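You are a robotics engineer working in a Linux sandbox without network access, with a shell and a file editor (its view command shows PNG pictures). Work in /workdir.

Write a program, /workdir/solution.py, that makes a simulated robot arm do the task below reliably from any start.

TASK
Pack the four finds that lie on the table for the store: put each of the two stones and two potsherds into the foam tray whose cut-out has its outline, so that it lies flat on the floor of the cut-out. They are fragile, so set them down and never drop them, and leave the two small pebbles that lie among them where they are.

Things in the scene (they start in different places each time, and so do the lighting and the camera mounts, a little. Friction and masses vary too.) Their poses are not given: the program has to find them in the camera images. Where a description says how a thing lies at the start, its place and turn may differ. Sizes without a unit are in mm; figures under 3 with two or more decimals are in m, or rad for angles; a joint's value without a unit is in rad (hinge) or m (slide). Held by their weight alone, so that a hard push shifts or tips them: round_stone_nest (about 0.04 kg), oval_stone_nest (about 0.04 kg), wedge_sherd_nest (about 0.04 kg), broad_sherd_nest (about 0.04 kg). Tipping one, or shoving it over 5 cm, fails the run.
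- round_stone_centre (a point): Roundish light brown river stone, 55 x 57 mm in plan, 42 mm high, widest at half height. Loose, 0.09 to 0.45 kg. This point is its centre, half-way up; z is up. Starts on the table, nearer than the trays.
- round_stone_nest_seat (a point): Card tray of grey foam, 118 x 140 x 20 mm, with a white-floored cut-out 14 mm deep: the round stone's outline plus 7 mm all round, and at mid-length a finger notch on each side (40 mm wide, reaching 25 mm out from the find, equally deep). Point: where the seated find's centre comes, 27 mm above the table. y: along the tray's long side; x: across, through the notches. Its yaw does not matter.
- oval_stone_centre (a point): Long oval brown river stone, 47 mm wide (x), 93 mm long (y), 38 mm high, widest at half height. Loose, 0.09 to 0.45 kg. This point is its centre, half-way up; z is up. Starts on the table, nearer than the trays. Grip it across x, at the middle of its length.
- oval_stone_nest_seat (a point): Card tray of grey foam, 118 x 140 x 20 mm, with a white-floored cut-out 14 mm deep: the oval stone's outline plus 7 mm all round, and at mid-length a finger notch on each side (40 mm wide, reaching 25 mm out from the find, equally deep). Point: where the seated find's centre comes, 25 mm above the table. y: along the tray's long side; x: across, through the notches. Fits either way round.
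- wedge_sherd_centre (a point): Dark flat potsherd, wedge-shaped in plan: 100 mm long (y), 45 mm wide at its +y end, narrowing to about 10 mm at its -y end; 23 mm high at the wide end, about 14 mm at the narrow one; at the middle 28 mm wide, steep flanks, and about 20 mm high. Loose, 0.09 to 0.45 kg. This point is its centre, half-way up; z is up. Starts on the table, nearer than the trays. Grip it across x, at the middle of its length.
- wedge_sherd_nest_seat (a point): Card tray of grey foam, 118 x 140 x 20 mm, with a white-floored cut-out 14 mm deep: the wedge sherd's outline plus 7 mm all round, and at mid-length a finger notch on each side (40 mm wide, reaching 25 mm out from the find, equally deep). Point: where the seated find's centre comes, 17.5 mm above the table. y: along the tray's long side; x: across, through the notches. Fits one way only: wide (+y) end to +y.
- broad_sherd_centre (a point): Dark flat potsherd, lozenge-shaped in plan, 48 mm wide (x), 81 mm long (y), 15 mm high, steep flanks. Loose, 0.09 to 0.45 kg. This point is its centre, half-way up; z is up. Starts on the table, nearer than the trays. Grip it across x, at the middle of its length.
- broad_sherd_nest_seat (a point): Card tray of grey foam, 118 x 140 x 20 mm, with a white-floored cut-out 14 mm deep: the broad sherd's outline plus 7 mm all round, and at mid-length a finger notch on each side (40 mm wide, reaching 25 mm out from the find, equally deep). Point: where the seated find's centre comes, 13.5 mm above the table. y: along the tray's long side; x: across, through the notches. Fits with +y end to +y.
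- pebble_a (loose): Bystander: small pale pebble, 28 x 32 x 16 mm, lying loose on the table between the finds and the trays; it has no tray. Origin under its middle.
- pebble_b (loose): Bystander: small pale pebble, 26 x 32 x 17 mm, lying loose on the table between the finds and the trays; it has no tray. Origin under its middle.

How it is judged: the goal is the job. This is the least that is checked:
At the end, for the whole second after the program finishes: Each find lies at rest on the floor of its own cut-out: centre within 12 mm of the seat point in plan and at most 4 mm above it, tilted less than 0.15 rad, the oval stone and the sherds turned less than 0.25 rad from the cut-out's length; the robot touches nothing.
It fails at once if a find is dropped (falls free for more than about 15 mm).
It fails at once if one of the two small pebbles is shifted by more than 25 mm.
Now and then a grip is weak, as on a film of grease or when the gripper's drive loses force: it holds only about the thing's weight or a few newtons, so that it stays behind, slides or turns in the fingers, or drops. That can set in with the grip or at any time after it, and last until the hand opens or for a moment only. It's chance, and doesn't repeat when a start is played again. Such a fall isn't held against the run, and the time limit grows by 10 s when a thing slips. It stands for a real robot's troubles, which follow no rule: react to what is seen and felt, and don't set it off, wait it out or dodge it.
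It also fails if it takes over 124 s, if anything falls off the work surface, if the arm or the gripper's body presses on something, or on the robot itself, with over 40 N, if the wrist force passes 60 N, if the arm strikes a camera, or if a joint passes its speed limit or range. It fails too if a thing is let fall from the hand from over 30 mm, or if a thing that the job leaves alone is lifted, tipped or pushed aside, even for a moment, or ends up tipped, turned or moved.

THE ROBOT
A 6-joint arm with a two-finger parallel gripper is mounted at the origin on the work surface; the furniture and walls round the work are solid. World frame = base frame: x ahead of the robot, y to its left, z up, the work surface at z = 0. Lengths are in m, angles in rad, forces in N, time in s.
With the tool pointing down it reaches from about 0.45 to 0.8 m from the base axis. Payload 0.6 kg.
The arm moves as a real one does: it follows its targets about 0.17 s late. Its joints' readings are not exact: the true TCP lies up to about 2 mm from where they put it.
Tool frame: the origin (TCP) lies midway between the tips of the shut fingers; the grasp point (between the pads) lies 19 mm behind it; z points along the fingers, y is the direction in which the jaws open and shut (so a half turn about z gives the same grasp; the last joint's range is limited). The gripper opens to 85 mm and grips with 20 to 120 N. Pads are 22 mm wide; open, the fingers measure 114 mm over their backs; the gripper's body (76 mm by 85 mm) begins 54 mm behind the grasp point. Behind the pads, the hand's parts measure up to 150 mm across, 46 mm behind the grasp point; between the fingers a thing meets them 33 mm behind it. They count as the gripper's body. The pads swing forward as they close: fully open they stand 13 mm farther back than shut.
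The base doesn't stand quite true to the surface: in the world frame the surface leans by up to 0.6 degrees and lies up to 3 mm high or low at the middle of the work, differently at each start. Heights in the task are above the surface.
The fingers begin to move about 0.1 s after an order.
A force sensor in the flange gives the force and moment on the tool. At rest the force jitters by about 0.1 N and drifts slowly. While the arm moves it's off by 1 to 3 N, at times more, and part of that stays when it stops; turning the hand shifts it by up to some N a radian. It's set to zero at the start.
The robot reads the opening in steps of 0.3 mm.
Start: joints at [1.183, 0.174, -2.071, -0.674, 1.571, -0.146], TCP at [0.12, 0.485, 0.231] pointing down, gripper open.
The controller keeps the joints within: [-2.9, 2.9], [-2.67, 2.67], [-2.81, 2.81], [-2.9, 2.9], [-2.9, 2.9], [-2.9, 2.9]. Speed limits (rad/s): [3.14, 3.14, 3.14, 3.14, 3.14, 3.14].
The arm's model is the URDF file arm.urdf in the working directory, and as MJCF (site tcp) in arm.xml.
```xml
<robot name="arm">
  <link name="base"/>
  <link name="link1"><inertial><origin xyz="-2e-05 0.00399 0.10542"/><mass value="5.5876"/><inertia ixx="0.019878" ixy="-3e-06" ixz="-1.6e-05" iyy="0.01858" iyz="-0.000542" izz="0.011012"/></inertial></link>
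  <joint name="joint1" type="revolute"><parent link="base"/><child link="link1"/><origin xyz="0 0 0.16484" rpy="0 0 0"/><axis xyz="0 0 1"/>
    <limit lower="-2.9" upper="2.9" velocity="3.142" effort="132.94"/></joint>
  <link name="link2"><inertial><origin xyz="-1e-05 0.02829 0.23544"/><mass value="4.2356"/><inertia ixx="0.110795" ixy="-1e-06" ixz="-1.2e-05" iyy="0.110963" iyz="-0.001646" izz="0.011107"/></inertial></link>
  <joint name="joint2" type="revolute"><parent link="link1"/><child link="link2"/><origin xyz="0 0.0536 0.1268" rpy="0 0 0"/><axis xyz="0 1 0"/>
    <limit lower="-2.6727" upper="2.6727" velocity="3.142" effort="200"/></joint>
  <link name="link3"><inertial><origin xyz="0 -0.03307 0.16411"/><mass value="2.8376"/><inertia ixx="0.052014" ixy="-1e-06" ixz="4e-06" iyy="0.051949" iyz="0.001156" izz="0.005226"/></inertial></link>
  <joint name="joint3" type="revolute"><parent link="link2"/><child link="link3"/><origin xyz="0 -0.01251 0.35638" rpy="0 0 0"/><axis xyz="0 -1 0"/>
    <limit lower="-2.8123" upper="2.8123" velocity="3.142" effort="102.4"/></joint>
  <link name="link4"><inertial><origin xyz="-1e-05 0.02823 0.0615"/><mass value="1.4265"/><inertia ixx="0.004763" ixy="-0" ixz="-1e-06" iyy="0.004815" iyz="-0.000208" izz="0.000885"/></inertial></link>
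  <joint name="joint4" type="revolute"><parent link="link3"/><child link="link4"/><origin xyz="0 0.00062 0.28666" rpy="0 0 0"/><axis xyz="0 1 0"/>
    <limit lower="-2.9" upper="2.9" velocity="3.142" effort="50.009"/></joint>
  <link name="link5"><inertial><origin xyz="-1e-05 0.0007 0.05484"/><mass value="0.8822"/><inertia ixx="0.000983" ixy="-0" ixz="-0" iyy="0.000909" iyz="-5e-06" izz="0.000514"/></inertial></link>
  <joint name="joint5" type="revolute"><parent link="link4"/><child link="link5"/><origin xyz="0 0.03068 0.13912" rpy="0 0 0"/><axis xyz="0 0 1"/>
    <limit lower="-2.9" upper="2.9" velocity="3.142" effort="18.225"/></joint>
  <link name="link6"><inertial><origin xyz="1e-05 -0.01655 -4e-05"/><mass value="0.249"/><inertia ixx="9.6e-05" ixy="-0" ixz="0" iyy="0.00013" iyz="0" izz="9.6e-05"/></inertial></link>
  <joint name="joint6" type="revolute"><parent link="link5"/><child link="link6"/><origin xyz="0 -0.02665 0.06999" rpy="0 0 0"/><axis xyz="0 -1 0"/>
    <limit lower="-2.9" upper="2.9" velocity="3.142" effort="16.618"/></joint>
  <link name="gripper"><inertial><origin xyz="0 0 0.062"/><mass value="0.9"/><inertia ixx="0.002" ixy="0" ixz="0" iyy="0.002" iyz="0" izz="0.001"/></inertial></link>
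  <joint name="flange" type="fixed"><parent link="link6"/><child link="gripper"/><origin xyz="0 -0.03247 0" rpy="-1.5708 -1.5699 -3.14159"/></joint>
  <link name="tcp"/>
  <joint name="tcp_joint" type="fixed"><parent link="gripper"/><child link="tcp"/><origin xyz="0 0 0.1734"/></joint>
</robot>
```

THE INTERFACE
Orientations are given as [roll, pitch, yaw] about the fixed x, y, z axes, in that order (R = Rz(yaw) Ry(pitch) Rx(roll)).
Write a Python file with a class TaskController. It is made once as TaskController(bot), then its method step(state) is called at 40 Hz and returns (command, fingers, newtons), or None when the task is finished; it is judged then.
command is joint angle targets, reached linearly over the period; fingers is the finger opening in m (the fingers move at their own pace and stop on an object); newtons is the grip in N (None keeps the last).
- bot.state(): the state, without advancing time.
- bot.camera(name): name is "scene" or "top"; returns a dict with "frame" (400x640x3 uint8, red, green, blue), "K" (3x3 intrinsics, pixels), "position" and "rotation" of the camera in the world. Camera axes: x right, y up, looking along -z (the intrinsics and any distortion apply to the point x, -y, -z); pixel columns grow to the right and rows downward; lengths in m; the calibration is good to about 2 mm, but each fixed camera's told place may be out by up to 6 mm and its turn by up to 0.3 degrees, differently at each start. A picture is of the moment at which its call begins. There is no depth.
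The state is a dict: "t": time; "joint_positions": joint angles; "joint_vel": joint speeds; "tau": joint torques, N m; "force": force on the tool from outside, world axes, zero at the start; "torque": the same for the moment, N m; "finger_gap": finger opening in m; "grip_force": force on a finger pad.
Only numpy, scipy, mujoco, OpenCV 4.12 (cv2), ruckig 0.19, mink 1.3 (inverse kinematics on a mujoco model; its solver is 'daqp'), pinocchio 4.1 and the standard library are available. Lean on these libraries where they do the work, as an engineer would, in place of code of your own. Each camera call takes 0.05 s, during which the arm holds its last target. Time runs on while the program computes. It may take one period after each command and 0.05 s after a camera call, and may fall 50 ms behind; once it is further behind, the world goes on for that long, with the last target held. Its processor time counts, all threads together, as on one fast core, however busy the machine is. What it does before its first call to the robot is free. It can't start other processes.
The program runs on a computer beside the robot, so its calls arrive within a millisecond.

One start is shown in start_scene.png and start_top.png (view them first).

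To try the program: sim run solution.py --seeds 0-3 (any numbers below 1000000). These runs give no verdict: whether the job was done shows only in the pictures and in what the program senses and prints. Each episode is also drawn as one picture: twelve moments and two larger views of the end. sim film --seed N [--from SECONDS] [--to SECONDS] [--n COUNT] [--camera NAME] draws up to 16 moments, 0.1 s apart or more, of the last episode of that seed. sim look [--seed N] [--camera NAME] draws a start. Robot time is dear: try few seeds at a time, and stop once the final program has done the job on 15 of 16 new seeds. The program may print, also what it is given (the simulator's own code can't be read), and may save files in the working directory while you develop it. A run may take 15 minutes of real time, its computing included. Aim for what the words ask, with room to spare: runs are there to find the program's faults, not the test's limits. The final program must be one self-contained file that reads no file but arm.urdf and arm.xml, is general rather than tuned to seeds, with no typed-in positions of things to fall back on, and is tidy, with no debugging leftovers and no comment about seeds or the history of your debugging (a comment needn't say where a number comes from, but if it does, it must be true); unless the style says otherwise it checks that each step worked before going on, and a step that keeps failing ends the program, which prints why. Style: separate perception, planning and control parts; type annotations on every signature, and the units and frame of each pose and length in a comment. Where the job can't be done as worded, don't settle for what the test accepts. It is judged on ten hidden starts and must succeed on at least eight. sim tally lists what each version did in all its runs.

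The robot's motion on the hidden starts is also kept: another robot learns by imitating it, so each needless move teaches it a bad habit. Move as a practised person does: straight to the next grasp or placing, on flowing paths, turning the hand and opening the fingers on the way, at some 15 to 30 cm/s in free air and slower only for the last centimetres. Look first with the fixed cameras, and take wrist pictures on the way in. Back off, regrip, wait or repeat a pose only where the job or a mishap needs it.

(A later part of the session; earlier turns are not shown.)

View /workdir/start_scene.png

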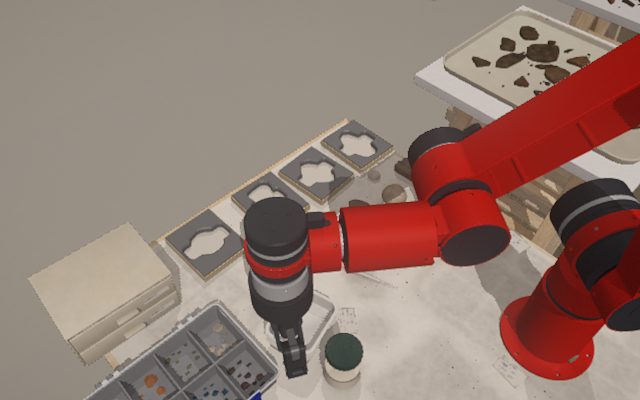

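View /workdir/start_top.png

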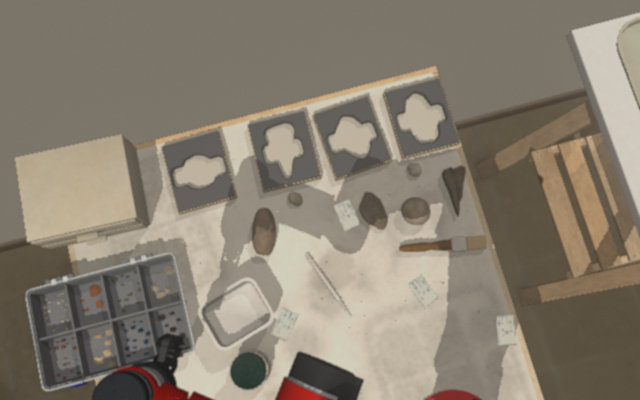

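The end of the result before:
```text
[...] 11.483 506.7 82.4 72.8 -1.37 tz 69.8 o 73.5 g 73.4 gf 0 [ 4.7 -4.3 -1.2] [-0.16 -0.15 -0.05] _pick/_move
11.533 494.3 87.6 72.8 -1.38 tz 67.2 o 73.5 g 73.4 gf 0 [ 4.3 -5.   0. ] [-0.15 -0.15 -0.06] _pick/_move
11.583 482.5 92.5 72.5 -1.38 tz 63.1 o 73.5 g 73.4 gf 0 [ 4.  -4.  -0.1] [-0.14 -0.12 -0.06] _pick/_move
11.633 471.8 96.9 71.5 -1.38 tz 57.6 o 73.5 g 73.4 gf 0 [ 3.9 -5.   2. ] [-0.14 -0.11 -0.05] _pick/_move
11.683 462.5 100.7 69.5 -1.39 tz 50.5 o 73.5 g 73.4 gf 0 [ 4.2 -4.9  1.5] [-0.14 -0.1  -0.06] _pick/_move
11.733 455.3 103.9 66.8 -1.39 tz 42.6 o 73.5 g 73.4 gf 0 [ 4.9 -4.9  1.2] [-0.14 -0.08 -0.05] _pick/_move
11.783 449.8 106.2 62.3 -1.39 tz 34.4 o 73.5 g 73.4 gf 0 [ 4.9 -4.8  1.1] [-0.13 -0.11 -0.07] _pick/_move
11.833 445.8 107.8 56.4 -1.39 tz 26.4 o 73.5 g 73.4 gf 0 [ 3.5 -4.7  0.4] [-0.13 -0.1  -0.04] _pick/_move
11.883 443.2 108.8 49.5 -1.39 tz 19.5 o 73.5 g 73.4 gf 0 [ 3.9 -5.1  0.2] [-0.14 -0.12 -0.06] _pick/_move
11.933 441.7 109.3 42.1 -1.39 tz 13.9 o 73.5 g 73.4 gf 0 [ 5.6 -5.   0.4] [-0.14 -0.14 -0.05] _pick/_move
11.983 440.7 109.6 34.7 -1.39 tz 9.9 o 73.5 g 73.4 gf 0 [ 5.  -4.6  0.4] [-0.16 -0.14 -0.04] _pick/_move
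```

```bash
cd /workdir; cat > ed.py <<'E'
s=open('/workdir/solution.py').read()
def rep(a,b):
    global s
    assert s.count(a)==1,(s.count(a),a)
    s=s.replace(a,b)
def between(a,b,new):
    global s
    i=s.index(a);j=s.index(b,i) if b else len(s);s=s[:i]+new+s[j:]
def save(): open('/workdir/solution.py','w').write(s)
E
python - <<'E'
from ed import *
rep("""            if opening is not None and time > route.leaves + 0.1:
""","""            left = np.linalg.norm(arm.pose[:2] - route.start[:2]) > 0.01
            if opening is not None and (left or time > route.arrives):
""")
rep("    leaves: float = 0.0   # s, when it begins to travel sideways\n    arrives: float = 0.0  # s","    arrives: float  # s")
rep("lower], travel.begin, travel.begin","lower], travel.begin")
rep("""        while self.pose[2] > lowest + 0.001:
""","""        spot = self.target[:2].copy()
        while self.pose[2] > lowest + 0.001:
""")
rep("""            yield from self.tick(self.target - upward(min(speed * PERIOD, self.target[2] - lowest + 0.001)))
""","""            height = max(self.target[2] - speed * PERIOD, lowest - 0.001)
            # Friction leaves the arm a little short of its target, so aim past it by as much.
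            lead = np.clip(0.8 * (spot - self.pose[:2]), -0.002, 0.002)
            yield from self.tick(np.r_[spot + lead, height, self.target[3]])
""")
rep("""                 height: float) -> Array | None:
    \"\"\"A nearby hand pose at a world z (m) that leaves plan points (m, seen frame) in the camera's sight.\"\"\"
""","""                 trays: Array, height: float) -> Array | None:
    \"\"\"A nearby hand pose at a world z (m) that leaves plan points in the camera's sight.

    It keeps to the sector spanned by the trays' centres. spots and trays are in m, seen frame.
    \"\"\"
    sector = np.arctan2(trays[:, 1], trays[:, 0])
""")
rep("""for radius in (0.45, 0.53, 0.61)
              for angle in np.clip(bearing + 0.15 * np.arange(-5, 6), 0.0, 0.9)]""","""for radius in (0.45, 0.52, 0.59)
              for angle in np.linspace(sector.min(), sector.max(), 8)]""")
rep("""        lookout = plan_lookout(self._view, self._kinematics, arm.target, arm.joints, spots, self._table + 0.10)""","""        trays = np.array([job.tray.pose[:2] for job in jobs])
        lookout = plan_lookout(self._view, self._kinematics, arm.target, arm.joints, spots, trays, self._table + 0.09)""")
save()
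E
sim run dev.py --seeds 1-6
```

```text
seed 1: ran (25.02 s, 0.17 s of it while the program computed)
  peaks (forces smoothed over 0.04 s; joint_speed as a share of its limit): {'wrist_N': 12.49, 'joint_speed': 0.33}
  printed:
    All four finds lie in their cut-outs.
    ID 238397 table 0.3 cam [-5.2  7. ]
      round stone tries 1 floor True off [ 0.  -1.5] yaw 0.112 misfit 1.5 score 0.80 0.79
      oval stone tries 1 floor True off [-0.5 -2.1] yaw 0.010 misfit 2.2 score 0.89 0.71
      wedge sherd tries 1 floor True off [-0.9  0. ] yaw -0.004 misfit 1.0 score 0.92 0.81
      broad sherd tries 1 floor True off [-0.8  0.7] yaw -0.001 misfit 1.1 score 0.95 0.88
seed 2: ran (23.85 s, 0.17 s of it while the program computed)
  peaks (forces smoothed over 0.04 s; joint_speed as a share of its limit): {'wrist_N': 11.48, 'joint_speed': 0.36}
  printed:
    All four finds lie in their cut-outs.
    ID 211193 table -2.5 cam [5.1 0.9]
      round stone tries 1 floor True off [ 0.3 -1.4] yaw -0.040 misfit 1.4 score 0.69 0.68
      oval stone tries 1 floor True off [-1.   0.1] yaw 0.008 misfit 1.2 score 0.83 0.59
      wedge sherd tries 1 floor True off [-0.1 -0.3] yaw -0.001 misfit 0.3 score 0.94 0.70
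      broad sherd tries 1 floor True off [0.5 1.1] yaw 0.018 misfit 1.1 score 0.93 0.72
seed 3: ran (23.82 s, 0.15 s of it while the program computed)
  peaks (forces smoothed over 0.04 s; joint_speed as a share of its limit): {'wrist_N': 11.82, 'joint_speed': 0.35}
  printed:
    All four finds lie in their cut-outs.
    ID 215364 table -3.7 cam [ 0.3 -4.6]
      round stone tries 1 floor True off [-1.5  2. ] yaw 0.178 misfit 2.5 score 0.76 0.83
      oval stone tries 1 floor True off [ 0.1 -1.2] yaw 0.018 misfit 1.3 score 0.84 0.79
      wedge sherd tries 1 floor True off [0.8 1.7] yaw 0.000 misfit 1.8 score 0.85 0.81
      broad sherd tries 1 floor True off [1.6 1.4] yaw -0.009 misfit 2.2 score 0.92 0.74
seed 4: ran (24.8 s, 0.12 s of it while the program computed)
  peaks (forces smoothed over 0.04 s; joint_speed as a share of its limit): {'wrist_N': 12.92, 'joint_speed': 0.37}
  printed:
    All four finds lie in their cut-outs.
    ID 237355 table 3.3 cam [-7.2  1.3]
      round stone tries 1 floor True off [-0.3 -3.1] yaw -0.028 misfit 3.1 score 0.82 0.77
      oval stone tries 1 floor True off [ 0. -2.] yaw -0.019 misfit 2.2 score 0.89 0.78
      wedge sherd tries 1 floor True off [0.3 0.9] yaw 0.000 misfit 0.9 score 0.89 0.85
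      broad sherd tries 1 floor True off [0.3 0.9] yaw -0.030 misfit 1.4 score 0.95 0.85
seed 5: ran (23.54 s, 0.19 s of it while the program computed)
  peaks (forces smoothed over 0.04 s; joint_speed as a share of its limit): {'wrist_N': 12.5, 'joint_speed': 0.32}
  printed:
    All four finds lie in their cut-outs.
    ID 204186 table -2.1 cam [-2.  -0.2]
      round stone tries 1 floor True off [0.3 1.5] yaw 0.109 misfit 1.5 score 0.91 0.82
      oval stone tries 1 floor True off [-0.7 -1.5] yaw -0.013 misfit 1.8 score 0.84 0.82
      wedge sherd tries 1 floor True off [-0.5 -0.2] yaw 0.004 misfit 0.7 score 0.93 0.82
      broad sherd tries 1 floor True off [0.7 0.7] yaw 0.008 misfit 0.9 score 0.89 0.81
seed 6: ran (23.57 s, 0.17 s of it while the program computed)
  peaks (forces smoothed over 0.04 s; joint_speed as a share of its limit): {'wrist_N': 10.34, 'joint_speed': 0.35}
  printed:
    All four finds lie in their cut-outs.
    ID 221451 table 2.9 cam [ 0.7 -1.7]
      round stone tries 1 floor True off [ 0.6 -2.3] yaw -0.158 misfit 2.4 score 0.85 0.82
      oval stone tries 1 floor True off [ 0.2 -0.8] yaw 0.014 misfit 1.1 score 0.92 0.79
      wedge sherd tries 1 floor True off [-0.1 -0.7] yaw 0.003 misfit 0.4 score 0.92 0.81
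      broad sherd tries 1 floor True off [ 0.5 -0. ] yaw -0.000 misfit 0.6 score 0.95 0.80
seed 1 drawn, picture: /workdir/pics/film_28_1.png
seed 2 drawn, picture: /workdir/pics/film_28_2.png
seed 3 drawn, picture: /workdir/pics/film_28_3.png
seed 4 drawn, picture: /workdir/pics/film_28_4.png
seed 5 drawn, picture: /workdir/pics/film_28_5.png
seed 6 drawn, picture: /workdir/pics/film_28_6.png
6 run
```

```bash
cd /workdir; export OPENBLAS_NUM_THREADS=1; cat > ana.py <<'E'
import sys,glob;sys.argv=['','solution']
from tp import *
np.set_printoptions(suppress=True,linewidth=200,precision=2)
A=[];B=[];ims=[]
for f in sorted(glob.glob('data/r*.pkl')):
    d=pickle.load(open(f,'rb'))
    for nm in('shots','extra'):
        rows=[];ys=[];hs=[];sc=[];mv=[]
        for st,C in d[nm][1:]:
            v=S.View(C,st['joint_positions'],kin);cap=v.tcp-S.CAP_HEIGHT*v.tool_axes[:,2]
            m=S.Registration.find_cap(v,cap,cap[:2],.016);sc.append(m.score)
            if m.score<.7: continue
            J=S.Registration._sensitivity(v,cap);rows.append(J);ys.append(m.pose[:2]-cap[:2]);hs.append(J[:,2]);mv.append(abs(st['joint_vel']).max()>.1)
        J=np.vstack(rows);y=np.hstack(ys);h=np.hstack(hs);C=J@np.diag(np.array([.003]*3+[.002]*3)**2)@J.T+np.eye(len(y))*.0005**2;W=np.linalg.inv(C)
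        A.append(h@W@h);B.append(h@W@y);r=(W@y*.0005**2*1e3).reshape(-1,2)
        print(f,nm,'dh %.1f+-%.1f'%(B[-1]/A[-1]*1e3,1e3/A[-1]**.5),'minscore %.2f'%min(sc),'res',r.std(0),'moving',r[np.array(mv)].ravel())
    L=d['log'];o=[]
    for (a,b) in zip(L,L[1:]):
        if a[4].endswith('close') and not b[4].endswith('close'): z=a[1][2];g=a[0]['finger_gap'];i0=L.index(b) if 0 else 0;lo=g;gf=99
        if a[4]=='_put/_move': lo=min(lo,a[0]['finger_gap']);gf=min(gf,a[0]['grip_force'])
        if a[4]=='_put/feel_down' and b[4]!=a[4]: o.append('g%.1f/%.1f gf%.0f dz%.1f'%(g*1e3,lo*1e3,gf,(a[1][2]-z-.006)*1e3))
    print('   ',o)
    im=rect(d['shots'][-1][1],.02,.4,.7,-.05,.58);ims.append(cv2.resize(im,None,fx=1.5,fy=1.5,interpolation=cv2.INTER_CUBIC))
print('dh',sum(B)/sum(A)*1e3,1e3/sum(A)**.5)
ims+=[ims[0]*0]*(len(ims)%2)
cv2.imwrite('pics/a.png',np.vstack([np.hstack(ims[i:i+2]) for i in range(0,len(ims),2)])[...,::-1])
E
python ana.py
```

View /workdir/pics/a.png

```text
data/r204186.pkl shots dh -6.8+-3.2 minscore 0.86 res [0.29 0.23] moving [ 0.27 -0.33 -0.62  0.17]
data/r204186.pkl extra dh -2.5+-3.4 minscore 0.88 res [0.21 0.2 ] moving []
    ['g30.5/30.5 gf43 dz-0.1', 'g44.7/44.7 gf46 dz-0.3', 'g43.8/43.8 gf46 dz1.8', 'g54.5/54.5 gf47 dz2.4']
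data/r211193.pkl shots dh 1.4+-3.2 minscore 0.86 res [0.43 0.27] moving [-0.49  0.11 -0.82  0.5   0.45  0.01]
data/r211193.pkl extra dh -7.6+-3.3 minscore 0.88 res [0.22 0.15] moving []
    ['g31.4/31.4 gf43 dz-0.4', 'g44.7/44.7 gf46 dz0.8', 'g52.4/52.4 gf47 dz2.4', 'g43.8/43.8 gf45 dz2.6']
data/r215364.pkl shots dh -0.9+-3.2 minscore 0.90 res [0.27 0.24] moving [ 0.14  0.17 -0.25  0.07]
data/r215364.pkl extra dh -3.9+-3.4 minscore 0.89 res [0.26 0.32] moving []
    ['g43.8/43.8 gf46 dz2.3', 'g30.2/30.2 gf43 dz2.3', 'g44.7/44.7 gf46 dz1.9', 'g53.9/53.9 gf47 dz2.3']
data/r221451.pkl shots dh 2.2+-3.2 minscore 0.88 res [0.21 0.16] moving [-0.09  0.23 -0.23 -0.1 ]
data/r221451.pkl extra dh 0.7+-3.4 minscore 0.92 res [0.18 0.14] moving []
    ['g43.8/43.8 gf46 dz-1.2', 'g45.0/45.0 gf46 dz-1.3', 'g51.8/51.8 gf47 dz0.2', 'g30.8/30.8 gf43 dz-0.5']
data/r227779.pkl shots dh -1.0+-3.2 minscore 0.88 res [0.22 0.18] moving [ 0.22  0.01  0.01 -0.06]
data/r227779.pkl extra dh -1.8+-3.3 minscore 0.86 res [0.3  0.26] moving []
    ['g44.7/44.7 gf46 dz-0.2', 'g43.8/43.8 gf46 dz0.5', 'g51.5/51.2 gf47 dz1.7', 'g30.5/30.5 gf43 dz1.1']
data/r237355.pkl shots dh -8.4+-3.2 minscore 0.93 res [0.29 0.26] moving [ 0.33 -0.23 -0.35  0.05 -0.25 -0.1 ]
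data/r237355.pkl extra dh -1.2+-3.4 minscore 0.83 res [0.32 0.18] moving []
    ['g30.5/30.5 gf43 dz-0.8', 'g51.5/50.9 gf34 dz-1.1', 'g43.8/43.8 gf46 dz-0.4', 'g44.7/44.7 gf46 dz-0.8']
data/r238397.pkl shots dh -5.6+-3.2 minscore 0.88 res [0.26 0.27] moving [ 0.09 -0.57 -0.37 -0.06]
data/r238397.pkl extra dh -7.5+-3.3 minscore 0.84 res [0.22 0.3 ] moving []
    ['g43.8/43.8 gf46 dz-1.5', 'g45.0/45.0 gf46 dz-0.8', 'g30.5/30.5 gf43 dz-1.5', 'g51.8/51.8 gf47 dz-0.4']
dh -3.0627701879936278 0.8760827490821512
```

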